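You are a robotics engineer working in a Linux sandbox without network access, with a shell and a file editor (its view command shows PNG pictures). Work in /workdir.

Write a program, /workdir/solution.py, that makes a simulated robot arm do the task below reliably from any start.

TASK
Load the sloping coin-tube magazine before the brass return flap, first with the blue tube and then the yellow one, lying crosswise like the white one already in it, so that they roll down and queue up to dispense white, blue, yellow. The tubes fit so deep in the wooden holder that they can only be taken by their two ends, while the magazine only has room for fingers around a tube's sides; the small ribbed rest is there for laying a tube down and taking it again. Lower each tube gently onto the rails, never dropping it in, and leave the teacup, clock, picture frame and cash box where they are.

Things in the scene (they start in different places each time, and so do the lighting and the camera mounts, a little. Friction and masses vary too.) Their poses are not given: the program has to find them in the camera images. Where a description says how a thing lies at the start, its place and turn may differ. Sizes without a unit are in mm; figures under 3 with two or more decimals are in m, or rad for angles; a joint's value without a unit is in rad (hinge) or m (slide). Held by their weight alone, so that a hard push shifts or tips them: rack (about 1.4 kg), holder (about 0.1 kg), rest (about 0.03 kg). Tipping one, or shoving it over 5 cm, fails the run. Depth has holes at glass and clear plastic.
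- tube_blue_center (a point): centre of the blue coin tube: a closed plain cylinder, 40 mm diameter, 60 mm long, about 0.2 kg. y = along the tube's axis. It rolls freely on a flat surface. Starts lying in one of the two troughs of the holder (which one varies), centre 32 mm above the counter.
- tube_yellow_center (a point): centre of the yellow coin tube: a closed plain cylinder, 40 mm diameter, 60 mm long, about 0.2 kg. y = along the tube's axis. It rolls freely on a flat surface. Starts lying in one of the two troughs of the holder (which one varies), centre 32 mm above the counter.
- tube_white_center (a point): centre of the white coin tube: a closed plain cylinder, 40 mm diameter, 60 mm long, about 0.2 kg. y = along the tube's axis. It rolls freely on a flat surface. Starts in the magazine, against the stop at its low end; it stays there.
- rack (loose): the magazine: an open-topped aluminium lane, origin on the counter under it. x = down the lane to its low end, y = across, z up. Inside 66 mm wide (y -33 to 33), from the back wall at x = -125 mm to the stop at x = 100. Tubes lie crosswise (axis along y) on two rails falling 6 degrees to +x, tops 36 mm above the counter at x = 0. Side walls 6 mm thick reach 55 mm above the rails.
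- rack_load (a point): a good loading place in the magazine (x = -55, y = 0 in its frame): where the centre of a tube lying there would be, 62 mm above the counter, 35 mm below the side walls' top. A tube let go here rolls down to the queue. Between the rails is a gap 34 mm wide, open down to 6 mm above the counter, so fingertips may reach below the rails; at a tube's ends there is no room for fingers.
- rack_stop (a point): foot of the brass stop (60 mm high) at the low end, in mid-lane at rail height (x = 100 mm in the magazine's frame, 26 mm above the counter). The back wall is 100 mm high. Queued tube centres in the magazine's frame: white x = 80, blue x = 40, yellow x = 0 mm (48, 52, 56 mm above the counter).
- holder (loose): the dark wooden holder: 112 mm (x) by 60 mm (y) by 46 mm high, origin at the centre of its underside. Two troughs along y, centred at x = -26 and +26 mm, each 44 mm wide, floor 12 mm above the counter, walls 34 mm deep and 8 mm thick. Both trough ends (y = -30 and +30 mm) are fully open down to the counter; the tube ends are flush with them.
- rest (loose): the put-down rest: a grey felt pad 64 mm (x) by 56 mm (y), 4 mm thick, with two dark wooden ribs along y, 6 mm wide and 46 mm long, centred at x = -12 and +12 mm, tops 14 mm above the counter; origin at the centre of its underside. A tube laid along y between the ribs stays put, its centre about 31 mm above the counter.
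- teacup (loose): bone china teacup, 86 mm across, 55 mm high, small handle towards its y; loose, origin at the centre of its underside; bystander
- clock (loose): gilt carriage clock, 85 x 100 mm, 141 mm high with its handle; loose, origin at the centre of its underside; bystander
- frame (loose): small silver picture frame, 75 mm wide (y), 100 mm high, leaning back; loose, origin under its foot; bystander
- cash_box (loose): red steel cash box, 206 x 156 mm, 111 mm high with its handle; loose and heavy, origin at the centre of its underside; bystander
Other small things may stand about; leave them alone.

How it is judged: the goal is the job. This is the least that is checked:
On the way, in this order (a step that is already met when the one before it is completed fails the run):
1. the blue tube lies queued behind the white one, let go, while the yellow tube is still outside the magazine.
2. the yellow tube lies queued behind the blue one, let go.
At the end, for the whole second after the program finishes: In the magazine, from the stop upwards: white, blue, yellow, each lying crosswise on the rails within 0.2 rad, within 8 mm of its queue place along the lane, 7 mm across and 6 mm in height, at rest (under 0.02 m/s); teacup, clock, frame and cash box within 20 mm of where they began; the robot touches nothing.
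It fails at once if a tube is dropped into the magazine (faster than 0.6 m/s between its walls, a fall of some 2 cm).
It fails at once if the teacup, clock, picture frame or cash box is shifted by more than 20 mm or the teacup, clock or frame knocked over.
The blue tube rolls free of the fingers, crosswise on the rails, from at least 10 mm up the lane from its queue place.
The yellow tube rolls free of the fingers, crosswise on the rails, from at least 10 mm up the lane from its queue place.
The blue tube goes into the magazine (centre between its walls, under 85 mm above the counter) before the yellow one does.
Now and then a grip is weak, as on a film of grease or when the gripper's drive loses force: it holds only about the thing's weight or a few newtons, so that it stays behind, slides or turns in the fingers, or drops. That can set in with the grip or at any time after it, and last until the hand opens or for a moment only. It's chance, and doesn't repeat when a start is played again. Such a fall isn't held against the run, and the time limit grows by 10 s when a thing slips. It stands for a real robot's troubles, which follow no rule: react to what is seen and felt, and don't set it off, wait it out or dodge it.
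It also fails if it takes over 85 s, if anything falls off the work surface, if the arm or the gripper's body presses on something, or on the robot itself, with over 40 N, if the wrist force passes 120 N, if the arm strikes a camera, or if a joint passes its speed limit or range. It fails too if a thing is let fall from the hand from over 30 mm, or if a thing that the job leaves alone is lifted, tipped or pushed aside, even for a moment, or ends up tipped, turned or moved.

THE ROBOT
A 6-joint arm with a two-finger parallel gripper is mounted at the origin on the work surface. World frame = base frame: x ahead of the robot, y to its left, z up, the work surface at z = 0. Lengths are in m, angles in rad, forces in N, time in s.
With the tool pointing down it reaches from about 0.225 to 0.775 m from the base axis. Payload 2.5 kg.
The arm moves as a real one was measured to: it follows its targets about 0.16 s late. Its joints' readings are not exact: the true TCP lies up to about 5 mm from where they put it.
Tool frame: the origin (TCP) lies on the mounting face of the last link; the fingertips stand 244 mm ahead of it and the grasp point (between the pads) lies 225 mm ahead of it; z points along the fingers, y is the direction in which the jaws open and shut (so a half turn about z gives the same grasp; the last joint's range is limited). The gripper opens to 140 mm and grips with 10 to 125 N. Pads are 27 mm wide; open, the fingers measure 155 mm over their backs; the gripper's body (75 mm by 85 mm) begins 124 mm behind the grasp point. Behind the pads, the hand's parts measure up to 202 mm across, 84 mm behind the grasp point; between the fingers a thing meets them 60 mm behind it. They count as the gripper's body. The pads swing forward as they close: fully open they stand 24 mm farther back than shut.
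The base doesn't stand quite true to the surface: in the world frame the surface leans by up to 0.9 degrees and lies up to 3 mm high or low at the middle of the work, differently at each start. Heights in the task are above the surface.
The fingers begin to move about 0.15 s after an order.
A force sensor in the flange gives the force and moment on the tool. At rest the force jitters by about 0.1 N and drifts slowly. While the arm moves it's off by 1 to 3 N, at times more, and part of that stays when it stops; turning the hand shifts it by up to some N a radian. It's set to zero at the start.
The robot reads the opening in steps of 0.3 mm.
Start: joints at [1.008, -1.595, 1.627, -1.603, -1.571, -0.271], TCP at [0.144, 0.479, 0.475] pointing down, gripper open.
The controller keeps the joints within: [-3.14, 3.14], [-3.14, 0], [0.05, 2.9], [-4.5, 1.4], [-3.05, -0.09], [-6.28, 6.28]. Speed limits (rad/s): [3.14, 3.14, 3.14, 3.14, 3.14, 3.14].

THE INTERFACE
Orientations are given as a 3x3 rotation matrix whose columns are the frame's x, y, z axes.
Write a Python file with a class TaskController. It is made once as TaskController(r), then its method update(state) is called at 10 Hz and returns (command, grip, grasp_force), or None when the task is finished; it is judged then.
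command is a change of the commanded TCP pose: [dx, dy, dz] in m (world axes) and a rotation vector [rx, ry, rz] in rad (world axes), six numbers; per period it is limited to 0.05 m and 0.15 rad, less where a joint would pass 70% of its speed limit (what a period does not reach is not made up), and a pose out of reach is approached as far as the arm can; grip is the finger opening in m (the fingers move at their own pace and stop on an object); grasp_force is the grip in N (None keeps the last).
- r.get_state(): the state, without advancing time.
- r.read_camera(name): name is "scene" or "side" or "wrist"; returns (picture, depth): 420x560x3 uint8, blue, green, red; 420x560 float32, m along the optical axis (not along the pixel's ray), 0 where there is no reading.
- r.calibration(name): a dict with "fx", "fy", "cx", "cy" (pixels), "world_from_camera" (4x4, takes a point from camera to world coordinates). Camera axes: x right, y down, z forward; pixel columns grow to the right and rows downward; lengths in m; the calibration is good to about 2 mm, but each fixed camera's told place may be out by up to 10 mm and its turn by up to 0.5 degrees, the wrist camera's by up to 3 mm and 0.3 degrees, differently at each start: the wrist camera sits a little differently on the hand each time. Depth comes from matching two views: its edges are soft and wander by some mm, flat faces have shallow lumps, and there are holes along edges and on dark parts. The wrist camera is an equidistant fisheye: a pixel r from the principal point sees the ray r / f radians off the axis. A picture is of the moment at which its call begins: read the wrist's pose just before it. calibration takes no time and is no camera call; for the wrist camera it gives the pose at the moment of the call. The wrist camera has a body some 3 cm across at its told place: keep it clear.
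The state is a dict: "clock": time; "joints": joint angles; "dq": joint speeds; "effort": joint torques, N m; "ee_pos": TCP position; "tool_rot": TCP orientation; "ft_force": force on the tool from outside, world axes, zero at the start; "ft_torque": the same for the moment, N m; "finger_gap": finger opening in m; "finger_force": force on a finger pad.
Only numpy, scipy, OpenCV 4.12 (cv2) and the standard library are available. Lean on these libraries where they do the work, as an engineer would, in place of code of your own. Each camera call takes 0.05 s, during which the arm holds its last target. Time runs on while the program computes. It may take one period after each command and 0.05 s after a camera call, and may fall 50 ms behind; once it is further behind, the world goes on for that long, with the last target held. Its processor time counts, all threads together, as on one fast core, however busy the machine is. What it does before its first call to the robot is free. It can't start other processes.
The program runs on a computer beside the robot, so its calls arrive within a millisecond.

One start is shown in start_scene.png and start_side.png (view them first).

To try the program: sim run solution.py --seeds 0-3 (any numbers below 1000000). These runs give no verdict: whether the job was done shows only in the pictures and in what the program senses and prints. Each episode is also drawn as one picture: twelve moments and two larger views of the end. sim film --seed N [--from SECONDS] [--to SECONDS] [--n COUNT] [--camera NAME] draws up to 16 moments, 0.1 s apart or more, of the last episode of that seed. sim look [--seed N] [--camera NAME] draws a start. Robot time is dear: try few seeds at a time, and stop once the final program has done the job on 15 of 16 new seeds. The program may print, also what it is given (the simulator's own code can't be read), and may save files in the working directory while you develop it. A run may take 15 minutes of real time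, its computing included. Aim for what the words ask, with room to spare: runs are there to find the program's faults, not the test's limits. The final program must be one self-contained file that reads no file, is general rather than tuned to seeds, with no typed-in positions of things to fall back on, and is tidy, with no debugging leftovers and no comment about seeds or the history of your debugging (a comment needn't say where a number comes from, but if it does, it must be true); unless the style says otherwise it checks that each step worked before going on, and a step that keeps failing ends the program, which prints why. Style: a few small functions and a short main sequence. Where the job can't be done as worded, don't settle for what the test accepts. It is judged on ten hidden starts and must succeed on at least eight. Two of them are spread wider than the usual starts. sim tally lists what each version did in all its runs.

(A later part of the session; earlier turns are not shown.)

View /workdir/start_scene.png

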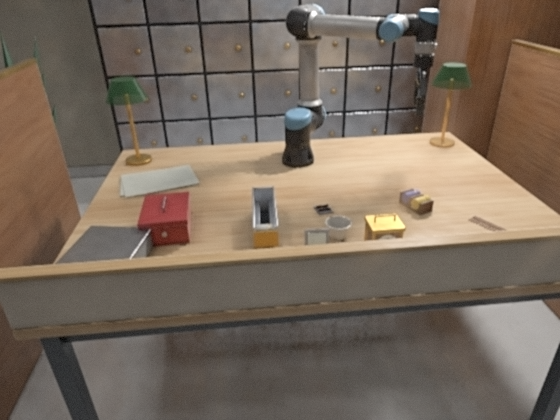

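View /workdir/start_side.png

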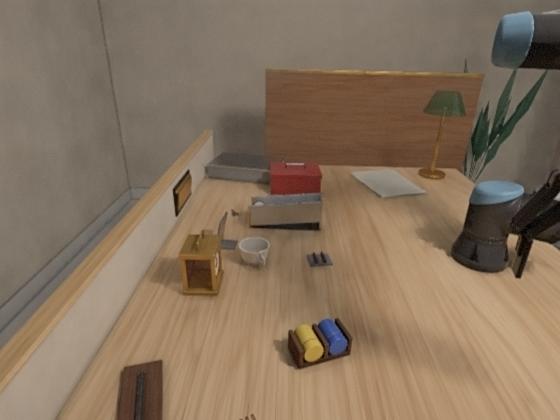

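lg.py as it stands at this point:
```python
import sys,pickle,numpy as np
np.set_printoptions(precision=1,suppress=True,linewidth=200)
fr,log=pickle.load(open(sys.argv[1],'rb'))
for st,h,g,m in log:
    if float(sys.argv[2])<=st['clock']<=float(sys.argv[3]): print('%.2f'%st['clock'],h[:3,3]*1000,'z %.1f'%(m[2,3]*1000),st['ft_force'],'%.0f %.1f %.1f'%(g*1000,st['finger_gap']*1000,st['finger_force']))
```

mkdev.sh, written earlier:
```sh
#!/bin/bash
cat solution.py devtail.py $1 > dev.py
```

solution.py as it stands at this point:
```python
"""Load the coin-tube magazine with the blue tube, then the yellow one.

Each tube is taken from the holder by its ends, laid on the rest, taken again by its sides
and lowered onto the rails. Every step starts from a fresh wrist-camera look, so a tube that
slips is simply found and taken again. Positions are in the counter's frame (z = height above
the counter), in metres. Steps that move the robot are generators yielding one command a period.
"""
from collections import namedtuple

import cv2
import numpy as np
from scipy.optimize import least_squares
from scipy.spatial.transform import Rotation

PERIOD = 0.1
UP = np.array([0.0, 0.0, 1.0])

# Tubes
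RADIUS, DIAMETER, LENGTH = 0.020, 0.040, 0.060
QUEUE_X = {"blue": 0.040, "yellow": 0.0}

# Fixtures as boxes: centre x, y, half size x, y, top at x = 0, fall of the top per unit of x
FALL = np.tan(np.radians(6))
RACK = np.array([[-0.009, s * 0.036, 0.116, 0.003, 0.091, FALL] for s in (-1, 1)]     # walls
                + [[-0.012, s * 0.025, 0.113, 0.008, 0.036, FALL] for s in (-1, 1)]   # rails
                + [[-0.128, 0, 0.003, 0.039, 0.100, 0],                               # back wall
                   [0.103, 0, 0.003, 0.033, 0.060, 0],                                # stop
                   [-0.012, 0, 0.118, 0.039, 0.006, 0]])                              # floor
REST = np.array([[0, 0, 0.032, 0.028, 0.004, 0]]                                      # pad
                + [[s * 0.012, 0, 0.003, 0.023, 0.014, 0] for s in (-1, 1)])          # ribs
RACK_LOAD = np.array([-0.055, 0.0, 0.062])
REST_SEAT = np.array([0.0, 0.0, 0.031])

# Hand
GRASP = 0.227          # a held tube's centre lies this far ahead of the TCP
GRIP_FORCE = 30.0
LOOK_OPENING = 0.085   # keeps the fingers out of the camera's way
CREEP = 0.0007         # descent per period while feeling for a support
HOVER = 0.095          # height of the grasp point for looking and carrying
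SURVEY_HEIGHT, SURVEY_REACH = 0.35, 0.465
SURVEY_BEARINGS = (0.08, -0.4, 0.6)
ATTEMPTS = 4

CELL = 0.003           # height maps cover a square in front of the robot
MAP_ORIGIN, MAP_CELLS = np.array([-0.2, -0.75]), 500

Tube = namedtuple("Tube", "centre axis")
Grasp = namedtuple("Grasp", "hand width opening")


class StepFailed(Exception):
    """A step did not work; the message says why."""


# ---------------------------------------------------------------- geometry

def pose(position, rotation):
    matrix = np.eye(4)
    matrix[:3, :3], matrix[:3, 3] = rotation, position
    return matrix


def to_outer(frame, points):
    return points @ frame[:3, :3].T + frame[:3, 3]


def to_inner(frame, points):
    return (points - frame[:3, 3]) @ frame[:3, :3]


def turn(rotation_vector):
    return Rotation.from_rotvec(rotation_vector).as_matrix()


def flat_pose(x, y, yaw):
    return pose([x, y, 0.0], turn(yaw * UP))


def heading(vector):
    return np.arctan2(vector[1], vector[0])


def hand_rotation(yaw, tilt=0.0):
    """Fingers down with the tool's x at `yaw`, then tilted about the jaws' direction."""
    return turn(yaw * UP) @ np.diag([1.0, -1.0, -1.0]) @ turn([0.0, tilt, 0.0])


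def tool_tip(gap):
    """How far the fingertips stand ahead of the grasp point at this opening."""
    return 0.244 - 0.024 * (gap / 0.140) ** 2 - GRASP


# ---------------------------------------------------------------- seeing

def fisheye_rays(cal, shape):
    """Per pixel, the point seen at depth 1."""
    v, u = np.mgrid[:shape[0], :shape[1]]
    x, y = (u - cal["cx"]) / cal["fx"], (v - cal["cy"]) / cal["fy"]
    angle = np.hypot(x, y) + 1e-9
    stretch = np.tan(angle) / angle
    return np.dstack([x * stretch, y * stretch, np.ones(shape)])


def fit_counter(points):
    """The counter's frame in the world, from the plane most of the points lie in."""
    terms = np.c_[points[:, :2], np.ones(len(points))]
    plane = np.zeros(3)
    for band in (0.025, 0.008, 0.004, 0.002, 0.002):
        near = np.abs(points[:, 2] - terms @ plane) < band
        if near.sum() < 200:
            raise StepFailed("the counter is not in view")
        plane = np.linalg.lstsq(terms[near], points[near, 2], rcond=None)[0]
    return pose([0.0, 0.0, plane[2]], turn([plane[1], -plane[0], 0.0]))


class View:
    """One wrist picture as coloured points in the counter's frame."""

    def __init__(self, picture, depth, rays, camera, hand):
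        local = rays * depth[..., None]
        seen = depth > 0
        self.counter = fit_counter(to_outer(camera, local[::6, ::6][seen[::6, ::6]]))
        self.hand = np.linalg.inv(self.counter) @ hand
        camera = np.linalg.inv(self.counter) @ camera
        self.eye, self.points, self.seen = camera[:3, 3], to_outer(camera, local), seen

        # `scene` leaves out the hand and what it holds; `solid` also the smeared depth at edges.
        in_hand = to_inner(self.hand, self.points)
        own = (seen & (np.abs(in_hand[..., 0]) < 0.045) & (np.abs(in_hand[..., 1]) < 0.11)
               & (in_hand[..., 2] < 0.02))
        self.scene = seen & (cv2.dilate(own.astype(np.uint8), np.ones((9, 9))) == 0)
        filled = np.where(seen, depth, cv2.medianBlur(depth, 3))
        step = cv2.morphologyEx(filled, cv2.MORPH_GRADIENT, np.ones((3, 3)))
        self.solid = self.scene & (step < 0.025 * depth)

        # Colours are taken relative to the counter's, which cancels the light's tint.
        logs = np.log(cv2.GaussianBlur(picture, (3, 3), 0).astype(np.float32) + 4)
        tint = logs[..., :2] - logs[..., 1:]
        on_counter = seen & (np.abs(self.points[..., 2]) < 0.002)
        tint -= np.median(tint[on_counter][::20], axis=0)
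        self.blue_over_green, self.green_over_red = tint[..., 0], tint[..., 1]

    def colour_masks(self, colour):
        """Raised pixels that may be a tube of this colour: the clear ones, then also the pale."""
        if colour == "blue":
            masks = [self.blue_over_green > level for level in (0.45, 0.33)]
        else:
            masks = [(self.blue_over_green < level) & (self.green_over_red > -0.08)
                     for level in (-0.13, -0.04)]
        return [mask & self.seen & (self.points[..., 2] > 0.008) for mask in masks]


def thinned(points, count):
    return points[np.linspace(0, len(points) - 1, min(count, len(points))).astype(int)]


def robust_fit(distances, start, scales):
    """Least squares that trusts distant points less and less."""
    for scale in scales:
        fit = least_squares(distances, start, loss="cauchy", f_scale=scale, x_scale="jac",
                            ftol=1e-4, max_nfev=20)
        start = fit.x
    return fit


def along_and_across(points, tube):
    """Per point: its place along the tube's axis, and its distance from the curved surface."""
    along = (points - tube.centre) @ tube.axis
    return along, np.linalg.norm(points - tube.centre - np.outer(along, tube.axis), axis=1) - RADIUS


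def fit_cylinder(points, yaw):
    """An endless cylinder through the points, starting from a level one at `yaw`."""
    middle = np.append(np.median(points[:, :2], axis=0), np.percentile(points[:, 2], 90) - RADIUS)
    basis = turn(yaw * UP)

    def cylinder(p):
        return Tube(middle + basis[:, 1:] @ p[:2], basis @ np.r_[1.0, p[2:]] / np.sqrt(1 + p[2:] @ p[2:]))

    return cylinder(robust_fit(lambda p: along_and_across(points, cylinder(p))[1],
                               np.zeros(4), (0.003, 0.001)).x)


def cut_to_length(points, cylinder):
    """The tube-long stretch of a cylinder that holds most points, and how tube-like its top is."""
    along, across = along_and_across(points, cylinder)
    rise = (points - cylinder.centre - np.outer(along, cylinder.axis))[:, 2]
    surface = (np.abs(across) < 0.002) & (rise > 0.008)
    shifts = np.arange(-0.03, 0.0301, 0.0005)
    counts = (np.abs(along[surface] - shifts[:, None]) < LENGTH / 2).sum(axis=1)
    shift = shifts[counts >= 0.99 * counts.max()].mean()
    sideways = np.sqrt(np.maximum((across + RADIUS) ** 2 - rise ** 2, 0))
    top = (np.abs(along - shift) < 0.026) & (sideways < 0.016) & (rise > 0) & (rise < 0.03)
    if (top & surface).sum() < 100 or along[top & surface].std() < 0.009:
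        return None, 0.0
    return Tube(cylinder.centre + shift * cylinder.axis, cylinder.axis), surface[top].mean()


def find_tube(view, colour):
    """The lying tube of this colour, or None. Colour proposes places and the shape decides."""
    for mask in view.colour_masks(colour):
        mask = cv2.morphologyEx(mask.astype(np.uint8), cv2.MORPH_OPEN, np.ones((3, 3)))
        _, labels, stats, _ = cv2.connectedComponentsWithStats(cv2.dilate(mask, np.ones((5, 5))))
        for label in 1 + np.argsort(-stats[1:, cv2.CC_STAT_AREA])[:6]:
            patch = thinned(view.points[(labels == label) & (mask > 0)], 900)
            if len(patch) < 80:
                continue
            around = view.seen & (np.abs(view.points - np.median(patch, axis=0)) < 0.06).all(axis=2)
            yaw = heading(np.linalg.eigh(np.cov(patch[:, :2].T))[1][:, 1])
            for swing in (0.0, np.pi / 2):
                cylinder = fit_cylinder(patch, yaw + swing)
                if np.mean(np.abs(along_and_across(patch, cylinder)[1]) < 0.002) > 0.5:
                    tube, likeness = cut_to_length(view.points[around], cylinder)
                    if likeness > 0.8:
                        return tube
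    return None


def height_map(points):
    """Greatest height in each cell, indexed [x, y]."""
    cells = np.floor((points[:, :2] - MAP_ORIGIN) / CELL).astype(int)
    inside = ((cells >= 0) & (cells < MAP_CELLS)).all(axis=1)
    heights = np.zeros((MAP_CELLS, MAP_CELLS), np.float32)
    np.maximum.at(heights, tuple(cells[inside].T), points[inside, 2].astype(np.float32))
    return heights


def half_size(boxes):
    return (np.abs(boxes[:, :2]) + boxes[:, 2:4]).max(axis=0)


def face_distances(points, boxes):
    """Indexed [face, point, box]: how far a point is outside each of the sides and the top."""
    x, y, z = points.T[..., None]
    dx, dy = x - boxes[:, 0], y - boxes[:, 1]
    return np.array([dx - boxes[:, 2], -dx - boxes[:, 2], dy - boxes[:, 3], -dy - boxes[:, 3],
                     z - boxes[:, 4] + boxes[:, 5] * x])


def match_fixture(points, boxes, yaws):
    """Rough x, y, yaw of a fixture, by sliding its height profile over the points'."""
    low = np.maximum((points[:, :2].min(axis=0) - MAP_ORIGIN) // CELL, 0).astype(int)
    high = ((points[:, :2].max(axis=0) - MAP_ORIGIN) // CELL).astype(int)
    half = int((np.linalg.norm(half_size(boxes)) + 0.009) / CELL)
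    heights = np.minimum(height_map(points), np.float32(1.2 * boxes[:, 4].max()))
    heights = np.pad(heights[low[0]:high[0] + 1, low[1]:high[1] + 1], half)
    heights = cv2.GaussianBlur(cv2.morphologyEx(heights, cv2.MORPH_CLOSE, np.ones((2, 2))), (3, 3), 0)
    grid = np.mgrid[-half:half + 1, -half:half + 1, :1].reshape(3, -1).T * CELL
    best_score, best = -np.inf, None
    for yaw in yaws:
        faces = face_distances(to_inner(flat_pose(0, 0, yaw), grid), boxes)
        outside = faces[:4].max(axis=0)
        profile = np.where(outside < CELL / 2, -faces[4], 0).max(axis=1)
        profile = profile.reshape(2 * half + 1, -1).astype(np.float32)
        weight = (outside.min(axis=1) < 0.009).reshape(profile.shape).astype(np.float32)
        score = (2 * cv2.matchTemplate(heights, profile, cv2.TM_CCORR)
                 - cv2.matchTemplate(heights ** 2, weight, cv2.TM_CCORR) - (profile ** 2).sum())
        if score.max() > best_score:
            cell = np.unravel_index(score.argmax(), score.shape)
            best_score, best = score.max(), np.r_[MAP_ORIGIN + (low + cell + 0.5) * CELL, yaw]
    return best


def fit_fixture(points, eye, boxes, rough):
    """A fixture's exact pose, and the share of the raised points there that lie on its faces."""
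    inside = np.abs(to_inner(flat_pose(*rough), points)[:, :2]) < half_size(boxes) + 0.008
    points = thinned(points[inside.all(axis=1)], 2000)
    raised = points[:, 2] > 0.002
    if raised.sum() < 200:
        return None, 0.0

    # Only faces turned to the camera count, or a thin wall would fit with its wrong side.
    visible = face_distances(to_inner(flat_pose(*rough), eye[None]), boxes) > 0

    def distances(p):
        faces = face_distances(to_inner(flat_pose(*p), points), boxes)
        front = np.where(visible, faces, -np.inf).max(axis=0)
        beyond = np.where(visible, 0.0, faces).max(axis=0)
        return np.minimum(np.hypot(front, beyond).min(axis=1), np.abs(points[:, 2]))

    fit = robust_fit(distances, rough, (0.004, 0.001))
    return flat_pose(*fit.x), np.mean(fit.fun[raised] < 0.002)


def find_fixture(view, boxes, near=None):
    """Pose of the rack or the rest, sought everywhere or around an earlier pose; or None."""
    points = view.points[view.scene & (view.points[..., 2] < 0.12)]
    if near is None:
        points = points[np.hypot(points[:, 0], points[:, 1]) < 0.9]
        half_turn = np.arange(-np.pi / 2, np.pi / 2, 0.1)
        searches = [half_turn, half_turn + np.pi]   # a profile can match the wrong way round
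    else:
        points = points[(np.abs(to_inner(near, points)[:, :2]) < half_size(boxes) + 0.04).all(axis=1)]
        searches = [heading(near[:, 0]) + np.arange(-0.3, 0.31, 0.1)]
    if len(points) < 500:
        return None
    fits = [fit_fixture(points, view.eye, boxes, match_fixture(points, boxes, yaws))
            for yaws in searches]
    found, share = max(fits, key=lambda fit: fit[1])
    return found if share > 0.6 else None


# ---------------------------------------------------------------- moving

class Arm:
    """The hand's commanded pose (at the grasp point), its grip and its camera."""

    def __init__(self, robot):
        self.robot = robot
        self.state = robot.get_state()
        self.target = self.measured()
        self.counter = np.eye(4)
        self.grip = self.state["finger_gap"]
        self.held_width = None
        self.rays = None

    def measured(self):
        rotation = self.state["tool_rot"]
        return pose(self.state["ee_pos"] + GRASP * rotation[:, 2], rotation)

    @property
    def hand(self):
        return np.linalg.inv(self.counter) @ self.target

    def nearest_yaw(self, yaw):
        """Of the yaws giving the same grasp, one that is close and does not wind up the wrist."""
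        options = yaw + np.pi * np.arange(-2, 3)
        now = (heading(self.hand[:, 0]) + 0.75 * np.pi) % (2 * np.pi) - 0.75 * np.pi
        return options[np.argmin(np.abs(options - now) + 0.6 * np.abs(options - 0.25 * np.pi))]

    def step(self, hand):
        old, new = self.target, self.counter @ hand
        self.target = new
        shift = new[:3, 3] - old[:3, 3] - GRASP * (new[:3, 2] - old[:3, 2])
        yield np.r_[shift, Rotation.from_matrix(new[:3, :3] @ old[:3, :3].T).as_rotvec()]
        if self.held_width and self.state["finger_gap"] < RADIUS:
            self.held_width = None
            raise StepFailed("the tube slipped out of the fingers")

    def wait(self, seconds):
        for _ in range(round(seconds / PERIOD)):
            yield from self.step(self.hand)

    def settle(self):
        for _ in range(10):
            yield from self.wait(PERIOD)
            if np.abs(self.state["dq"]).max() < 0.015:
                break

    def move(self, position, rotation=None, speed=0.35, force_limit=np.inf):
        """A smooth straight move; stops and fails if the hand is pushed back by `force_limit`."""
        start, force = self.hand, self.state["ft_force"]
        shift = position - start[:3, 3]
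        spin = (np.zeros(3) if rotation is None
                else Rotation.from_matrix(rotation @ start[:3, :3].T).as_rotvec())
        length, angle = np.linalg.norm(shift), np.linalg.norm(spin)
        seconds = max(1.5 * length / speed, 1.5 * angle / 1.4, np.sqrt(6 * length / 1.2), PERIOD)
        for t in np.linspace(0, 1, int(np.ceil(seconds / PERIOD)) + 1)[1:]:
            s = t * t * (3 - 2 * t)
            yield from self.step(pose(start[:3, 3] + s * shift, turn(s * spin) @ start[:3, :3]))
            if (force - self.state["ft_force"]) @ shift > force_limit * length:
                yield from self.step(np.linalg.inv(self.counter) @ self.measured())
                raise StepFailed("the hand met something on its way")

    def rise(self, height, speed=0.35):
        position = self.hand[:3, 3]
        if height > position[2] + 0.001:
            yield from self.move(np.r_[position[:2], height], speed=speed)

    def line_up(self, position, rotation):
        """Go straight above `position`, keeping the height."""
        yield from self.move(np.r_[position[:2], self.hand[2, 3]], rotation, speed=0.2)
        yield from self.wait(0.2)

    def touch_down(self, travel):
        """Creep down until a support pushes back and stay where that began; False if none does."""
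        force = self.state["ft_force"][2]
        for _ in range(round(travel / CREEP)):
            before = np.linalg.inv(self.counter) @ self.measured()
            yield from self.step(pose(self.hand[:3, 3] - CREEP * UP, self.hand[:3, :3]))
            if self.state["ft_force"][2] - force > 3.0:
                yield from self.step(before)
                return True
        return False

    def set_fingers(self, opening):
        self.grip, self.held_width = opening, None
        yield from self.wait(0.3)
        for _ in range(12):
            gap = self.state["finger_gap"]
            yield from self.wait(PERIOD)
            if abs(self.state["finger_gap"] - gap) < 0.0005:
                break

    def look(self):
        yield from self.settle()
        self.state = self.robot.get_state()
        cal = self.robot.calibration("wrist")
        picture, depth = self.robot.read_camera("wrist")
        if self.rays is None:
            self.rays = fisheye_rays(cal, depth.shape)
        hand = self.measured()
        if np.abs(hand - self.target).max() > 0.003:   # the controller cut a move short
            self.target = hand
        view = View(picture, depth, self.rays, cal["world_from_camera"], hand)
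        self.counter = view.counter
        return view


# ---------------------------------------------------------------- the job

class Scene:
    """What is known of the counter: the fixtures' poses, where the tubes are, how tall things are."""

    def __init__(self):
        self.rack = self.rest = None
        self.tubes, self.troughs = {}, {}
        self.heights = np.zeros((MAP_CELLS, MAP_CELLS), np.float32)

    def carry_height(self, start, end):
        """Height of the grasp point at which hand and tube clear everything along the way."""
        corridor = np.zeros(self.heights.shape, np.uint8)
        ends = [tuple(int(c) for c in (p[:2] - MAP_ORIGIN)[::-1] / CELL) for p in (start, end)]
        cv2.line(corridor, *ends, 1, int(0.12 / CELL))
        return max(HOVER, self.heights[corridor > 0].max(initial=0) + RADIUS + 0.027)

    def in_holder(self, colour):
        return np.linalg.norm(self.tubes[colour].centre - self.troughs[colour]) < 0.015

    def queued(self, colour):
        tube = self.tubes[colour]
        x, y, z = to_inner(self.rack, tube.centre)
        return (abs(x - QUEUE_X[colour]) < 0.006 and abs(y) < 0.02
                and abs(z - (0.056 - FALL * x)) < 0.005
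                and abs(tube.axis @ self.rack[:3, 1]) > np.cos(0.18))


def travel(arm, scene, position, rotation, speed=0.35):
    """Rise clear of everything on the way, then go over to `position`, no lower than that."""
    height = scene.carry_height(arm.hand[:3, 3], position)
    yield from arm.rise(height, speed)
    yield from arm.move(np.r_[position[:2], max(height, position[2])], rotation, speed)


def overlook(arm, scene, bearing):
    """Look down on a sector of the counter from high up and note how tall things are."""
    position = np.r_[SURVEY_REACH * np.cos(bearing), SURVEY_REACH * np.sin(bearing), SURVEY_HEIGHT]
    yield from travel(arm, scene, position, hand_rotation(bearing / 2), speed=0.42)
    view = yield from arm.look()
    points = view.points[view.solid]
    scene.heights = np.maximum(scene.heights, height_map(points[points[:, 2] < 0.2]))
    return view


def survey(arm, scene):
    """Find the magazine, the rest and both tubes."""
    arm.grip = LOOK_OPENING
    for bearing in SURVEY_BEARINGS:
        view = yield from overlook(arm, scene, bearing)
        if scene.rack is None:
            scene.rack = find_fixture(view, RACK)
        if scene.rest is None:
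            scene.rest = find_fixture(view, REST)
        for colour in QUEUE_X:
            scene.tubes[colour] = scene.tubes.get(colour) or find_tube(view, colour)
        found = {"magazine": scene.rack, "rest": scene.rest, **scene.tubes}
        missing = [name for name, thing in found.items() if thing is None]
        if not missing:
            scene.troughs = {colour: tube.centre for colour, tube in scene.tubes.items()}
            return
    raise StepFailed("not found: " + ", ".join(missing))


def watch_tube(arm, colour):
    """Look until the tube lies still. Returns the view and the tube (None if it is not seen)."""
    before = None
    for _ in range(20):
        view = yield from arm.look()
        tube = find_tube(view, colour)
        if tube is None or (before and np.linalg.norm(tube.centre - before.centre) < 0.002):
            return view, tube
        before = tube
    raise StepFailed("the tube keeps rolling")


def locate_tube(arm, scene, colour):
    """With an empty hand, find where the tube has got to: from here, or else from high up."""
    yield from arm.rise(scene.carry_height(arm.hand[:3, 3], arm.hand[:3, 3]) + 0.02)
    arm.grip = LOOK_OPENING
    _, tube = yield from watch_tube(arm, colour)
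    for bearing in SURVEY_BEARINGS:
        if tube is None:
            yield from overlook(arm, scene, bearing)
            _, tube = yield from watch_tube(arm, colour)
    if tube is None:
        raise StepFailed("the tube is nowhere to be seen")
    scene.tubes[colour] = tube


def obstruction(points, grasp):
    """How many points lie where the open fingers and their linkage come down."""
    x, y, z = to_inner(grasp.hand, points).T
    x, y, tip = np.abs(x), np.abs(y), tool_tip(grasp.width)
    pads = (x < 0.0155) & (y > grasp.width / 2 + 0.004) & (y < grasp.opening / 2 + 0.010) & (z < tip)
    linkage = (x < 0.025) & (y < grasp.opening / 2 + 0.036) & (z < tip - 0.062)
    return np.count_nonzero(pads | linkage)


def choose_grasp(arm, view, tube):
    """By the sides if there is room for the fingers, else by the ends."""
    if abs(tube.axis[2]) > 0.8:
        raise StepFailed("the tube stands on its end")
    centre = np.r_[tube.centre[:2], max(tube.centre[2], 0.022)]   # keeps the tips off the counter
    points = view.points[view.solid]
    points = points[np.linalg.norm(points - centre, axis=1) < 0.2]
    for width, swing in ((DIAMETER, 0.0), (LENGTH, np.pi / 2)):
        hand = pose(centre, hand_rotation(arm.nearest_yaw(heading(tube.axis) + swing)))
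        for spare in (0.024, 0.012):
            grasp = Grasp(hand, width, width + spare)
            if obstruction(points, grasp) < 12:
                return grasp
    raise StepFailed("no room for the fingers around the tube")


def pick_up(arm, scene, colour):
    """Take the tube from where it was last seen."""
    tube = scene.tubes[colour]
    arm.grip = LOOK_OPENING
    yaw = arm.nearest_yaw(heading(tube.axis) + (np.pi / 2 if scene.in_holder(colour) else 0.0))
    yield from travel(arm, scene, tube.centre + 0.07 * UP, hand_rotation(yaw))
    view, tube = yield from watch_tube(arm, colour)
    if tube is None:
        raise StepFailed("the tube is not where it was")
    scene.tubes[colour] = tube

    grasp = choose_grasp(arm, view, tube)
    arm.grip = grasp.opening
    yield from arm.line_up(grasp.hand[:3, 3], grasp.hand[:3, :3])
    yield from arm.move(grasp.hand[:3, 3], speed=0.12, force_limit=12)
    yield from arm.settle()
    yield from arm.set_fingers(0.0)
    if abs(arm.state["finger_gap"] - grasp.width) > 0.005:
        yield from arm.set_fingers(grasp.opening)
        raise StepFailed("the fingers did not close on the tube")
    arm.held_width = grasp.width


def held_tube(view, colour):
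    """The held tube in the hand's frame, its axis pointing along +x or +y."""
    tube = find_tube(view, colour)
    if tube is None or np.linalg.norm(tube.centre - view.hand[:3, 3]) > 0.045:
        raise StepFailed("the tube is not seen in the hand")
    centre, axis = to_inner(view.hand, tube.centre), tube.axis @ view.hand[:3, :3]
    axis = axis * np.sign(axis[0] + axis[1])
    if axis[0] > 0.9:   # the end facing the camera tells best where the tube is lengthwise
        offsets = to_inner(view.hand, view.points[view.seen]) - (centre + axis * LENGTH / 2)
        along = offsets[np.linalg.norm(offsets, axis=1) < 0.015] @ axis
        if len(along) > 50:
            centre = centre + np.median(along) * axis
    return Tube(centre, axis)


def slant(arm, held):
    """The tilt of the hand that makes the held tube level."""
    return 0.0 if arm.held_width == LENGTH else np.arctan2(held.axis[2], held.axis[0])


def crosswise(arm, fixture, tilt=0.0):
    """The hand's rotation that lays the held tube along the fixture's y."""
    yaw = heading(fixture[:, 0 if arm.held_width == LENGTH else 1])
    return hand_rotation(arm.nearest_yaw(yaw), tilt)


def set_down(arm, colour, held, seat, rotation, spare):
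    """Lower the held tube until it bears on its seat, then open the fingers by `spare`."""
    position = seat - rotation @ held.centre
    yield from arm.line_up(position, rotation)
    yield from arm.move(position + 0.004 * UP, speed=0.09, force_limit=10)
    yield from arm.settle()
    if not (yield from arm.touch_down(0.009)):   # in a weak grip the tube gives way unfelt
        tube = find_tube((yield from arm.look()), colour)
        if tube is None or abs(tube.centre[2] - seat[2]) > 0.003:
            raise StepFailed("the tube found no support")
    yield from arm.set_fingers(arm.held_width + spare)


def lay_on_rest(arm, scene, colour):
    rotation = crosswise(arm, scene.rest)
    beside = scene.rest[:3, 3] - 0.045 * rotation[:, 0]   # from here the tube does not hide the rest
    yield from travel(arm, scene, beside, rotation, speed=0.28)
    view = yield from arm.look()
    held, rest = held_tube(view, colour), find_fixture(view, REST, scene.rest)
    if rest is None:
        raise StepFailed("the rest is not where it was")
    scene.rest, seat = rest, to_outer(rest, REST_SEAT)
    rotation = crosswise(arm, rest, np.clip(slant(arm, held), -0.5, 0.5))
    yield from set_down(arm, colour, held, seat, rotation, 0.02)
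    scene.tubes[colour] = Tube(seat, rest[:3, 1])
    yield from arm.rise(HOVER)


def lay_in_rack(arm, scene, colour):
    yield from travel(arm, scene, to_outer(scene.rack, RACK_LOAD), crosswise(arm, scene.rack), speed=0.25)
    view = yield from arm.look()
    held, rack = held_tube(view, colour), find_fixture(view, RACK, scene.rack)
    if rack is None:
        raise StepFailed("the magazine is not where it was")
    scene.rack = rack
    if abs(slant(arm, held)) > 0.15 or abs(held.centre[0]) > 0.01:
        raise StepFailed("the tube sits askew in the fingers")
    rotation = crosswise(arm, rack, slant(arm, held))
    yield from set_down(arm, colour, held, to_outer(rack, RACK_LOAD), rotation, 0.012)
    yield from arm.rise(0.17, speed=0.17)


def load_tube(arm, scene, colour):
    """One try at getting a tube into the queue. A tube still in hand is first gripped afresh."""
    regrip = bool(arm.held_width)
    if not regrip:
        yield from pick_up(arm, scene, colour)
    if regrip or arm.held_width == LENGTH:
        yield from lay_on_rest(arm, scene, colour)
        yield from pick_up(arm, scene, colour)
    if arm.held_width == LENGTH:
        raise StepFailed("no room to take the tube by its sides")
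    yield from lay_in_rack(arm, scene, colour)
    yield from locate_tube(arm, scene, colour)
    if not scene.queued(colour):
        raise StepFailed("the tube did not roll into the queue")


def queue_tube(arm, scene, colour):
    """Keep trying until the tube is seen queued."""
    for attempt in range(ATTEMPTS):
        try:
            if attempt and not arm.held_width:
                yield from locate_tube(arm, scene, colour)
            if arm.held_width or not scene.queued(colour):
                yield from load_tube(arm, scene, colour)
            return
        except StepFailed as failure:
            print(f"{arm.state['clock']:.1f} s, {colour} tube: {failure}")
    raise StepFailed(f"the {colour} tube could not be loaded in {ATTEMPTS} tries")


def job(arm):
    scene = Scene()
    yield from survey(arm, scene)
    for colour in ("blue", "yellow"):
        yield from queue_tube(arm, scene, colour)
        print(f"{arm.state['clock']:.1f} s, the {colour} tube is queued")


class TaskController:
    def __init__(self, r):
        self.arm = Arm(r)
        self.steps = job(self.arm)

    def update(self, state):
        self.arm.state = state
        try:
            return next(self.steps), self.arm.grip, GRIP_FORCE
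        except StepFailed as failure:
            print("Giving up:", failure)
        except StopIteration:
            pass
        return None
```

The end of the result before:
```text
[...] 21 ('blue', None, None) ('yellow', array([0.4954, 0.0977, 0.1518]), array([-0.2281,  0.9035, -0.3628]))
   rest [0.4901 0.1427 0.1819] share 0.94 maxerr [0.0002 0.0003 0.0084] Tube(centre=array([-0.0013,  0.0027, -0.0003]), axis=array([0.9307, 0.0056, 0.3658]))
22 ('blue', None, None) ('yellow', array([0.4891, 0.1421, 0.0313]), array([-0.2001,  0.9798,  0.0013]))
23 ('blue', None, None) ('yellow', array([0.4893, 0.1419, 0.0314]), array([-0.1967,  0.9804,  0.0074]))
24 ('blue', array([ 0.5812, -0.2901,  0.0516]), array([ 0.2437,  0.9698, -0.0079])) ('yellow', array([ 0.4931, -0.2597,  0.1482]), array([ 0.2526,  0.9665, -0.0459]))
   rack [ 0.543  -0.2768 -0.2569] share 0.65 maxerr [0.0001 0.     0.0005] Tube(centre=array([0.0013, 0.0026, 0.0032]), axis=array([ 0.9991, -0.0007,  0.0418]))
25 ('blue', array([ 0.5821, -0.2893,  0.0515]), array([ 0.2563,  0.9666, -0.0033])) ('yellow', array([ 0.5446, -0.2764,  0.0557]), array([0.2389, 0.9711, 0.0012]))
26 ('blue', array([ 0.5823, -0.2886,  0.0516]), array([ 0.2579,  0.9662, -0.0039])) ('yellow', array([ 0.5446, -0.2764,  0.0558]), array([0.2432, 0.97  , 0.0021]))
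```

```bash
cd /workdir; python3 - <<'E'
s=open('solution.py').read()
def rep(a,b):
    global s
    assert s.count(a)==1,a
    s=s.replace(a,b)
rep("return found if share > 0.6 else None","return found if share > (0.6 if near is None else 0.5) else None")
rep('''    before = None
    for _ in range(20):
        view = yield from arm.look()
        tube = find_tube(view, colour)
        if tube is None or (before and np.linalg.norm(tube.centre - before.centre) < 0.002):
            return view, tube
        before = tube
''','''    places = []
    for _ in range(25):
        view = yield from arm.look()
        tube = find_tube(view, colour)
        if tube is None:
            return view, None
        places.append(tube.centre)
        rolled = np.cross(np.array(places[-3:]) - tube.centre, tube.axis)
        if len(places) >= 3 and np.abs(rolled).max() < 0.001:
            return view, tube
''')
open('solution.py','w').write(s)
E
./mkdev.sh; sim run dev.py --seeds 3,4,7,9
```

```text
seed 3: ran (51.65 s, 1.9 s of it while the program computed)
  peaks (forces smoothed over 0.04 s; joint_speed as a share of its limit): {'wrist_N': 12.51, 'joint_speed': 0.61}
  printed:
      2.3 rack [ 0.5583 -0.2392  0.0397]
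      2.3 rest [ 0.51   -0.0988  0.1067]
      6.0 grasp [0.5    0.2444 0.0314] [0.2254 0.9743 0.0005] 0.06 0.084
      10.9 held [-0.2  2.1  0.1] [0.0109 0.9999 0.0023] gap 0.0590 ff 30.4
      10.9 rest [ 0.5129 -0.0982  0.138 ]
      13.8 touch True after 2.6 mm [0.6 0.6 6.6]
      17.2 grasp [ 0.5152 -0.0961  0.0314] [-0.1293  0.9916 -0.0003] 0.04 0.064
      21.3 held [-0.4  1.9  0.3] [ 1.     -0.0029 -0.002 ] gap 0.0383 ff 30.6
      21.3 rack [ 0.5659 -0.2368  0.0392]
      24.4 touch True after 4.0 mm [-1.9  1.9  8. ]
      in rack blue [40.3  0.7 51.4] [0.0051 1.     0.0038] True
    26.4 s, the blue tube is queued
      29.3 grasp [0.5502 0.2335 0.0315] [0.2119 0.9772 0.0114] 0.06 0.084
      34.8 held [1.  1.9 0.2] [0.0106 0.9999 0.0065] gap 0.0590 ff 30.6
      34.8 rest [ 0.5141 -0.0983  0.13  ]
      37.7 touch True after 3.3 mm [-3.1  2.1 14. ]
      41.1 grasp [ 0.5168 -0.0964  0.0311] [-0.1404  0.9901  0.0043] 0.04 0.064
      45.2 held [-0.4  2.   0.2] [ 1.      0.0064 -0.0063] gap 0.0383 ff 30.5
      45.2 rack [ 0.5659 -0.2368  0.0379]
      48.2 touch True after 4.0 mm [-0.7  1.1  6.8]
      in rack yellow [ 0.9  0.1 55.6] [-0.0197  0.9998  0.0081] True
    50.2 s, the yellow tube is queued
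    /workdir/data/r559508.pkl
seed 4: ran (50.88 s, 1.73 s of it while the program computed)
  peaks (forces smoothed over 0.04 s; joint_speed as a share of its limit): {'wrist_N': 17.5, 'joint_speed': 0.43}
  printed:
      2.3 rack [ 0.5942 -0.1746 -0.2601]
      2.3 rest [ 0.4811 -0.0172  0.2825]
      6.0 grasp [0.4941 0.2503 0.0315] [-0.333   0.9429  0.0029] 0.06 0.084
      10.4 held [-0.5  2.1  5.8] [ 0.0203  0.9998 -0.0074] gap 0.0587 ff 36.4
      10.4 rest [ 0.4829 -0.0157  0.3122]
      13.3 touch True after 2.6 mm [-1.   1.2  7.4]
      16.7 grasp [ 0.4844 -0.0124  0.0312] [-0.2917  0.9565  0.0009] 0.04 0.064
      20.8 held [-1.2  1.8  0.2] [ 1.      0.002  -0.0011] gap 0.0385 ff 30.7
      20.8 rack [ 0.6043 -0.1737 -0.2576]
      24.1 touch True after 4.1 mm [-1.2  0.2  6.1]
      in rack blue [40.3  1.2 51.5] [0.0355 0.9993 0.0075] True
    26.1 s, the blue tube is queued
      28.7 grasp [0.5421 0.2687 0.0315] [-0.3442  0.9388  0.0077] 0.06 0.084
      33.9 held [0.7 2.1 0.1] [0.0113 0.9999 0.0009] gap 0.0592 ff 30.7
      33.9 rest [ 0.4845 -0.0155  0.298 ]
      36.8 touch True after 3.2 mm [-6.2  2.  17. ]
      40.2 grasp [ 0.4861 -0.0124  0.0312] [-0.2899  0.957   0.0052] 0.04 0.064
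      44.4 held [-1.   1.8  0.2] [ 1.      0.0062 -0.0068] gap 0.0385 ff 30.7
      44.4 rack [ 0.6049 -0.1738 -0.2575]
      47.5 touch True after 4.7 mm [-1.1 -0.3 10.8]
      in rack yellow [ 0.6  0.1 55.5] [-0.0035  1.      0.0055] True
    49.5 s, the yellow tube is queued
    /workdir/data/r608210.pkl
seed 7: ran (51.93 s, 1.77 s of it while the program computed)
  peaks (forces smoothed over 0.04 s; joint_speed as a share of its limit): {'wrist_N': 7.61, 'joint_speed': 0.48}
  printed:
      2.3 rack [ 0.5354 -0.1913 -0.1723]
      2.3 rest [ 0.4183 -0.0267 -0.7568]
      6.1 grasp [0.4525 0.3394 0.0318] [-0.1369  0.9906  0.0046] 0.06 0.084
      10.9 held [ 0.4  1.8 -0.2] [ 0.0124  0.9999 -0.0032] gap 0.0592 ff 30.5
      10.9 rest [ 0.4201 -0.0237 -0.758 ]
      13.7 touch True after 1.9 mm [-0.9 -0.6  7.7]
      17.1 grasp [ 0.4227 -0.0254  0.0315] [0.687  0.7266 0.0041] 0.04 0.064
      21.5 held [-0.4  1.3 -0.1] [ 1.     -0.0036 -0.0021] gap 0.0383 ff 30.6
      21.5 rack [ 0.5422 -0.1892 -0.1712]
      24.5 touch True after 3.3 mm [-2.   0.4 10.2]
      in rack blue [41.3  0.6 51.9] [ 0.0023  1.     -0.0047] True
    26.5 s, the blue tube is queued
      29.6 grasp [0.5032 0.3469 0.0319] [-0.1352  0.9908  0.0027] 0.06 0.084
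      35.0 held [ 1.   1.  -0.2] [0.0095 1.     0.0001] gap 0.0592 ff 30.8
      35.0 rest [ 0.4209 -0.0246 -0.768 ]
      37.9 touch True after 2.6 mm [-1.   0.   4.3]
      41.3 grasp [ 0.4228 -0.0274  0.0314] [0.6927 0.7212 0.0056] 0.04 0.064
      45.6 held [-0.2  1.3 -0.1] [ 1.      0.004  -0.0052] gap 0.0383 ff 30.8
      45.6 rack [ 0.5424 -0.1892 -0.171 ]
      48.6 touch True after 3.3 mm [-1.1  0.1  7.7]
      in rack yellow [ 1.2  0.6 56. ] [-0.0073  0.9999  0.0124] True
    50.6 s, the yellow tube is queued
    /workdir/data/r564689.pkl
seed 9: ran (54.61 s, 1.76 s of it while the program computed)
  peaks (forces smoothed over 0.04 s; joint_speed as a share of its limit): {'wrist_N': 10.01, 'joint_speed': 0.52}
  printed:
      2.3 rack [ 0.5941 -0.2493  0.1557]
      2.3 rest [0.5306 0.0004 0.3492]
      6.3 grasp [0.3873 0.3479 0.0315] [-0.0219  0.9997  0.0092] 0.06 0.084
      11.3 held [-0.9  3.4  0.2] [0.0246 0.9997 0.0073] gap 0.0590 ff 30.5
      11.3 rest [0.5332 0.0019 0.3718]
      14.4 touch True after 3.3 mm [-1.6  0.7 11.5]
      17.8 grasp [0.5358 0.0069 0.0312] [-0.3774  0.926   0.0014] 0.04 0.064
      22.4 held [-0.8  3.2  0.4] [ 1.      0.0009 -0.0023] gap 0.0383 ff 30.8
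      22.4 rack [ 0.6026 -0.2434  0.1581]
      25.7 touch True after 4.8 mm [-0.6  1.1 10.2]
      in rack blue [40.6  1.1 51.3] [-0.0056  1.      0.0006] True
    27.7 s, the blue tube is queued
      31.1 grasp [0.3347 0.3457 0.0315] [-0.0261  0.9996  0.0056] 0.06 0.084
      37.0 held [0.4 3.3 0.3] [0.007  1.     0.0068] gap 0.0590 ff 30.4
      37.0 rest [0.5359 0.0035 0.3936]
      39.9 touch True after 3.3 mm [-0.9  0.6  7.2]
      43.3 grasp [0.5377 0.0088 0.0312] [-0.3912  0.9203  0.0068] 0.04 0.064
      48.1 held [-0.9  3.2  0.4] [ 1.      0.0012 -0.0048] gap 0.0383 ff 30.7
      48.1 rack [ 0.6033 -0.2432  0.157 ]
      51.3 touch True after 4.8 mm [-0.3  0.9  9. ]
      in rack yellow [ 1.   1.6 55.5] [-0.0074  1.      0.0061] True
    53.3 s, the yellow tube is queued
    /workdir/data/r606042.pkl
seed 3 drawn, picture: /workdir/pics/film_21_3.png
seed 4 drawn, picture: /workdir/pics/film_21_4.png
seed 7 drawn, picture: /workdir/pics/film_21_7.png
seed 9 drawn, picture: /workdir/pics/film_21_9.png
4 run
```

```bash
cd /workdir; python3 lg.py data/r608210.pkl 7.7 10.2; echo; python3 lg.py data/r608210.pkl 35.9 37.4
cat > t_drop.py <<'E'
_TC2=TaskController
class TaskController(_TC2):
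    n=0;done=set()
    def update(s,st):
        out=super().update(st)
        if out is None: return out
        a=s.arm
        if a.held_width and st['finger_gap']>.03:
            if s.__dict__.get('w')!=a.held_width: s.w=a.held_width;s.p0=a.hand[:2,3].copy()
            d=np.linalg.norm(a.hand[:2,3]-s.p0)
            if a.held_width==LENGTH and d>.07 and 1 not in s.done: s.done.add(1);s.n=2;print('  inject',st['clock'])
        if s.n: s.n-=1;return out[0],st['finger_gap']+.008,out[2]
        return out
_ft=find_tube
def find_tube(v,c):
    t=_ft(v,c)
    if t is not None and t.centre[2]<.026: print('     %.2f free'%_ARM.state['clock'],t.centre,t.axis)
    return t
E
./mkdev.sh t_drop.py; sim run dev.py --seeds 6
```

```text
7.73 [494.1 250.3  31.5] z 31.6 [ 0.1  5.4 -0.3] 0 74.1 0.0
7.83 [494.1 250.3  31.5] z 31.8 [0.6 5.2 1.8] 0 59.2 30.7
7.93 [494.1 250.3  36.7] z 31.8 [0.3 5.5 2.2] 0 59.2 30.7
8.03 [494.1 250.3  49.5] z 32.0 [ 0.3  5.8 -3.2] 0 59.2 30.4
8.13 [494.1 250.3  66.2] z 35.3 [ 0.2  5.  -4.5] 0 59.2 30.4
8.23 [494.1 250.3  82.9] z 44.5 [ 1.   5.3 -2.9] 0 59.2 30.4
8.33 [494.1 250.3  95.8] z 58.5 [-0.2  6.8 -3.2] 0 59.2 30.4
8.43 [494.1 250.3 100.9] z 74.0 [-0.9  5.4 -2.4] 0 59.2 30.4
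8.53 [493.5 247.2 100.9] z 87.7 [-1.2  4.6 -2.3] 0 59.2 30.4
8.63 [491.7 238.3 100.9] z 96.2 [-0.3  4.4 -2.1] 0 59.2 30.4
8.73 [488.9 224.5 100.9] z 99.4 [ 0.3  5.7 -2.6] 0 59.2 30.4
8.83 [485.3 206.6 100.9] z 100.3 [-0.   6.2 -2.7] 0 59.2 30.4
8.93 [481.1 185.4 100.9] z 100.6 [ 0.9  6.6 -2.4] 0 59.2 30.4
9.03 [476.3 161.7 100.9] z 100.7 [ 0.4  5.8 -2.4] 0 59.2 30.4
9.13 [471.3 136.4 100.9] z 100.8 [ 0.8  5.1 -0.6] 0 59.2 30.4
9.23 [466.  110.3 100.9] z 100.9 [ 1.3  4.6 -2.3] 0 59.2 30.4
9.33 [460.8  84.2 100.9] z 100.9 [ 0.8  6.3 -1.3] 0 59.2 30.4
9.43 [455.7  58.9 100.9] z 100.9 [-0.6  6.6 -2.6] 0 59.2 29.9
9.53 [450.9  35.2 100.9] z 100.9 [-0.1  5.4 -1.5] 0 58.7 36.4
9.63 [446.7  14.  100.9] z 100.9 [ 1.5  5.9 -1.7] 0 58.7 36.4
9.73 [443.1  -3.9 100.9] z 100.9 [-0.2  4.5 -1.9] 0 58.7 36.4
9.83 [440.3 -17.7 100.9] z 100.8 [ 0.7  4.9 -2.8] 0 58.7 36.4
9.93 [438.5 -26.6 100.9] z 100.8 [ 0.5  3.8 -2.1] 0 58.7 36.4
10.03 [437.9 -29.7 100.9] z 100.8 [-1.2  4.5 -2.9] 0 58.7 36.4
10.13 [437.9 -29.7 100.9] z 100.8 [-0.3  4.6 -2. ] 0 58.7 36.4

35.94 [483.2 -13.7  35.1] z 36.3 [ 0.1  5.  -1.3] 0 59.2 30.7
36.04 [483.2 -13.7  34.4] z 35.4 [ 0.5  5.4 -1.3] 0 59.2 30.7
36.14 [483.2 -13.7  33.7] z 35.0 [ 0.3  5.9 -1. ] 0 59.2 30.7
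36.24 [483.2 -13.7  33. ] z 34.5 [ 0.7  5.7 -1.3] 0 59.2 30.7
36.34 [483.2 -13.7  32.3] z 33.9 [ 0.   5.9 -1.5] 0 59.2 30.7
36.44 [483.2 -13.7  31.6] z 33.2 [ 0.3  5.6 -1.2] 0 59.2 30.7
36.54 [483.2 -13.7  30.9] z 32.5 [ 0.3  5.3 -1.4] 0 59.2 30.7
36.64 [483.2 -13.7  30.2] z 31.9 [0.3 5.8 1.2] 0 59.2 30.8
36.74 [483.2 -13.7  31.9] z 31.5 [-3.8  6.6 12. ] 0 59.2 31.8
36.84 [483.2 -13.7  31.9] z 31.4 [-5.7  7.4 15.7] 80 59.2 32.2
36.94 [483.2 -13.7  31.9] z 31.7 [-0.9  5.9  3.7] 80 59.2 31.2
37.04 [483.2 -13.7  31.9] z 31.8 [0.5 5.7 0.1] 80 69.2 0.0
37.14 [483.2 -13.7  31.9] z 31.8 [ 0.8  5.5 -0.1] 80 79.9 0.0
37.24 [483.2 -13.7  36.6] z 31.9 [ 0.4  5.4 -0.4] 80 79.9 0.0
37.34 [483.2 -13.7  48.2] z 32.3 [ 0.4  5.5 -0.6] 80 79.9 0.0
seed 6: ran (47.94 s, 1.54 s of it while the program computed)
  peaks (forces smoothed over 0.04 s; joint_speed as a share of its limit): {'wrist_N': 11.93, 'joint_speed': 0.45}
  printed:
      2.3 rack [ 0.5009 -0.2039 -0.081 ]
      2.3 rest [ 0.4317 -0.039   0.1757]
      5.5 grasp [0.4947 0.2593 0.0317] [-0.5512  0.8344  0.0008] 0.06 0.084
      inject 8.55
    9.2 s, blue tube: the tube slipped out of the fingers
         9.75 free [0.5344 0.0985 0.0198] [-0.3533  0.9355  0.0007]
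         9.90 free [0.5367 0.0991 0.0197] [-0.354   0.9352 -0.0014]
         10.10 free [0.5374 0.0995 0.0197] [-0.359   0.9333  0.0006]
         10.25 free [0.5374 0.0996 0.0197] [-0.3667  0.9303  0.0015]
         12.57 free [0.5403 0.1038 0.0198] [-0.3612  0.9325  0.0067]
         12.72 free [0.5405 0.1037 0.0198] [-0.3608  0.9326  0.0037]
         12.88 free [0.5405 0.1039 0.0198] [-0.367   0.9302  0.0093]
      12.9 grasp [0.5405 0.1039 0.0198] [-0.367   0.9302  0.0093] 0.04 0.064
      18.1 held [-0.9  2.9  2.1] [ 1.      0.0074 -0.003 ] gap 0.0383 ff 30.0
      18.1 rack [ 0.5092 -0.2015 -0.084 ]
      21.2 touch True after 3.4 mm [-0.4  0.1  7.7]
      in rack blue [41.4  0.8 51.7] [-0.0092  0.9999  0.0043] True
    23.2 s, the blue tube is queued
      25.8 grasp [0.4498 0.2301 0.0319] [-0.5532  0.8331 -0.0014] 0.06 0.084
      31.0 held [1.4 3.  4.9] [0.0045 1.     0.0025] gap 0.0587 ff 39.6
      31.0 rest [ 0.4346 -0.0379  0.2012]
      33.9 touch True after 2.6 mm [-3.7  1.6 13.6]
      37.3 grasp [ 0.4383 -0.0346  0.0315] [-0.1926  0.9812  0.0095] 0.04 0.064
      41.5 held [-1.   2.7  0.1] [ 1.      0.0058 -0.004 ] gap 0.0383 ff 30.8
      41.5 rack [ 0.5099 -0.2016 -0.083 ]
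      44.6 touch True after 4.0 mm [-1.1  1.5 12.7]
      in rack yellow [ 1.   0.4 55.8] [0.0035 1.     0.0044] True
    46.6 s, the yellow tube is queued
    /workdir/data/r592539.pkl
seed 6 drawn, picture: /workdir/pics/film_22_6.png
1 run
```

```bash
cd /workdir; python3 lg.py data/r592539.pkl 27.9 31.1
sed -i 's/if a.held_width==LENGTH and d>.07 and 1 not in s.done:/if a.held_width==DIAMETER and _SC.rack is not None and abs(to_inner(_SC.rack,a.hand[:3,3])[1])<(.075 if not s.done else .03) and len(s.done)<2 and st["clock"]>s.__dict__.get("t",0)+3: s.t=st["clock"];s.done.add(s.t);s.n=2;print("  inject",st["clock"])\n            if 0:/' t_drop.py; cat >> t_drop.py <<'E'
_si=Scene.__init__
def _si2(s):
    global _SC; _si(s); _SC=s
Scene.__init__=_si2
E
./mkdev.sh t_drop.py; sim run dev.py --seeds 8,10
```

```text
27.97 [449.8 230.1  31.9] z 32.3 [ 2.4 -3.1  0.1] 84 84.1 0.0
28.07 [449.8 230.1  31.9] z 32.0 [ 2.3 -2.7 -0. ] 0 84.1 0.0
28.17 [449.8 230.1  31.9] z 31.9 [ 2.7 -3.3  0.5] 0 84.1 0.0
28.27 [449.8 230.1  31.9] z 31.9 [ 2.7 -3.1  0.1] 0 74.1 0.0
28.37 [449.8 230.1  31.9] z 32.1 [ 3.3 -2.6  2.8] 0 59.0 30.8
28.47 [449.8 230.1  37.1] z 32.1 [ 3.1 -3.1  3. ] 0 59.0 30.8
28.57 [449.8 230.1  49.9] z 32.4 [ 2.5 -2.9 -1.9] 0 59.0 30.1
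28.67 [449.8 230.1  66.6] z 35.8 [ 2.9 -3.3 -2.8] 0 59.5 12.6
28.77 [449.8 230.1  83.3] z 45.0 [ 2.8 -2.  -2.6] 0 58.7 39.5
28.87 [449.8 230.1  96.1] z 58.9 [ 3.4 -2.5 -2.1] 0 58.7 39.5
28.97 [449.8 230.1 101.3] z 74.5 [ 2.6 -2.3 -2. ] 0 58.7 39.5
29.07 [449.1 227.  101.3] z 88.2 [ 2.7 -2.1 -2.6] 0 58.7 39.5
29.17 [447.1 218.2 101.3] z 96.6 [ 3.2 -2.9 -1.5] 0 58.7 39.5
29.27 [444.1 204.5 101.3] z 99.8 [ 2.3 -2.6 -0.8] 0 58.7 39.5
29.37 [440.1 186.8 101.3] z 100.8 [ 2.7 -1.6 -1.8] 0 58.7 39.5
29.47 [435.3 165.9 101.3] z 101.1 [ 3.7 -3.1 -1.2] 0 58.7 39.5
29.57 [430.1 142.5 101.3] z 101.2 [ 3.5 -1.5 -1.8] 0 58.7 39.5
29.67 [424.4 117.4 101.3] z 101.3 [ 2.9 -1.2 -3.1] 0 58.7 39.5
29.77 [418.6  91.6 101.3] z 101.3 [ 2.3 -3.6 -1.9] 0 58.7 39.5
29.87 [412.8  65.8 101.3] z 101.4 [ 2.9 -2.9 -1.4] 0 58.7 39.5
29.97 [407.1  40.7 101.3] z 101.4 [ 4.2 -2.7 -1.2] 0 58.7 39.5
30.07 [401.9  17.3 101.3] z 101.4 [ 2.2 -3.6 -2.7] 0 58.7 39.5
30.17 [397.1  -3.6 101.3] z 101.3 [ 2.8 -4.3 -3.5] 0 58.7 39.5
30.27 [393.2 -21.3 101.3] z 101.3 [ 4.8 -3.8  0. ] 0 58.7 39.5
30.37 [390.1 -35.  101.3] z 101.3 [ 2.  -5.8 -0.8] 0 58.7 39.6
30.47 [388.1 -43.8 101.3] z 101.2 [ 2.4 -5.2 -0.3] 0 58.7 39.6
30.57 [387.4 -46.9 101.3] z 101.2 [ 3.2 -5.9 -1.2] 0 58.7 39.6
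30.67 [387.4 -46.9 101.3] z 101.2 [ 3.5 -5.1 -1.9] 0 58.7 39.6
30.77 [387.4 -46.9 101.3] z 101.2 [ 3.6 -6.5 -2.1] 0 58.7 39.6
30.87 [387.4 -46.9 101.3] z 101.2 [ 3.3 -5.1 -1. ] 0 58.7 39.6
30.97 [392.  -45.2 102.4] z 102.3 [ 3.3 -5.2 -1.1] 0 58.7 39.6
seed 8: ran (40.55 s, 1.1 s of it while the program computed)
  peaks (forces smoothed over 0.04 s; joint_speed as a share of its limit): {'wrist_N': 11.69, 'joint_speed': 0.55}
  printed:
      2.3 rack [ 0.5369 -0.2602  0.1584]
      2.3 rest [ 0.4479  0.0124 -0.2016]
      5.5 grasp [0.3701 0.2968 0.0316] [ 0.3859  0.9225 -0.0076] 0.06 0.084
      10.0 held [-0.   0.9 -0.2] [ 0.0056  1.     -0.0018] gap 0.0592 ff 30.4
      10.0 rest [ 0.4493  0.0131 -0.1953]
      12.9 touch True after 2.6 mm [-3.2  1.2 12.9]
      16.3 grasp [0.4527 0.0119 0.0315] [0.2026 0.9792 0.0079] 0.04 0.064
    18.9 s, blue tube: the tube slipped out of the fingers
      20.6 grasp [0.4539 0.0118 0.0315] [0.2039 0.979  0.0045] 0.04 0.064
      inject 24.4583
    25.0 s, blue tube: the tube slipped out of the fingers
         25.66 free [ 0.462  -0.1677  0.0199] [0.0456 0.999  0.0041]
         25.81 free [ 0.4621 -0.1674  0.0198] [0.0517 0.9987 0.0049]
         25.96 free [ 0.4618 -0.1676  0.0197] [0.0523 0.9986 0.0063]
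         27.21 free [ 0.4605 -0.1675  0.0199] [ 0.0545  0.9985 -0.0008]
         27.36 free [ 0.4603 -0.1677  0.0199] [0.0652 0.9979 0.0045]
         27.51 free [ 0.4605 -0.1679  0.0198] [0.0591 0.9983 0.0001]
      27.5 grasp [ 0.4605 -0.1679  0.0198] [0.0591 0.9983 0.0001] 0.04 0.064
      inject 31.6583
    32.2 s, blue tube: the tube slipped out of the fingers
    39.1 s, blue tube: the tube is nowhere to be seen
    Giving up: the blue tube could not be loaded in 4 tries
    /workdir/data/r604587.pkl
seed 10: ran (83.15 s, 1.8 s of it while the program computed)
  peaks (forces smoothed over 0.04 s; joint_speed as a share of its limit): {'wrist_N': 15.79, 'joint_speed': 0.45}
  printed:
      2.3 rack [ 0.5555 -0.2481 -0.2208]
      2.3 rest [0.4374 0.0585 0.5418]
      6.1 grasp [0.4516 0.3508 0.0316] [-0.0315  0.9995 -0.0032] 0.06 0.084
      10.9 held [0.2 0.2 0.1] [ 0.0078  1.     -0.0003] gap 0.0592 ff 30.6
      10.9 rest [0.4393 0.0561 0.5279]
      13.9 touch True after 3.2 mm [-4.1  0.2 17.5]
      17.3 grasp [0.4427 0.0558 0.0314] [-0.5056  0.8628 -0.0023] 0.04 0.064
      inject 21.2833
    21.8 s, blue tube: the tube slipped out of the fingers
         22.48 free [ 0.5346 -0.1152  0.0196] [ 0.6457  0.7636 -0.004 ]
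         22.63 free [ 0.5345 -0.1152  0.0197] [ 0.6476  0.7619 -0.0102]
         22.78 free [ 0.5345 -0.1154  0.0195] [ 0.6411  0.7674 -0.0028]
         24.03 free [ 0.533  -0.1139  0.0196] [ 0.6517  0.7584 -0.0049]
         24.24 free [ 0.5333 -0.1137  0.0196] [ 0.6546  0.756  -0.0002]
         24.39 free [ 0.533  -0.1137  0.0197] [ 0.6537  0.7567 -0.0016]
      24.4 grasp [ 0.533  -0.1137  0.0197] [ 0.6537  0.7567 -0.0016] 0.04 0.064
      inject 28.5417
    29.0 s, blue tube: the tube slipped out of the fingers
      in rack blue [ 1.8 -0.4 46.4] [-0.9946 -0.0096  0.1036] False
      32.5 grasp [ 0.5567 -0.2453  0.0462] [-0.9696  0.2179  0.111 ] 0.06 0.084
      39.4 held [-2.8 -0.3  0.2] [-0.001   0.995   0.0994] gap 0.0613 ff 29.9
      39.4 rest [0.4389 0.0565 0.5295]
      43.0 touch True after 1.2 mm [-0.7  0.   7.7]
      46.4 grasp [0.4426 0.0558 0.0313] [-0.5108  0.8597  0.0023] 0.04 0.064
      51.4 held [-0.7  0.   0.2] [ 1.      0.0042 -0.0007] gap 0.0385 ff 30.4
      51.4 rack [ 0.5628 -0.2504 -0.2119]
      54.5 touch True after 4.1 mm [-0.3  0.2  8.2]
      in rack blue [40.7  0.2 51.5] [0.0011 1.     0.0037] True
    56.5 s, the blue tube is queued
      59.7 grasp [0.5031 0.3535 0.0316] [-0.0319  0.9994  0.0094] 0.06 0.084
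      65.2 held [0.5 0.1 0.2] [0.0065 1.     0.0043] gap 0.0592 ff 30.8
      65.2 rest [0.439  0.0565 0.528 ]
      68.2 touch True after 3.3 mm [-5.7  0.2 15.8]
      71.6 grasp [0.442  0.0562 0.0313] [-0.5102  0.8601  0.0001] 0.04 0.064
      76.7 held [-1.  -0.   0.3] [ 1.      0.0074 -0.0009] gap 0.0385 ff 30.4
      76.7 rack [ 0.5637 -0.2504 -0.2116]
      79.7 touch True after 4.0 mm [-0.4  0.6  6.2]
      in rack yellow [ 0.8  0.4 55.7] [-0.0068  1.      0.001 ] True
    81.7 s, the yellow tube is queued
    /workdir/data/r610765.pkl
seed 8 drawn, picture: /workdir/pics/film_24_8.png
seed 10 drawn, picture: /workdir/pics/film_24_10.png
2 run
```

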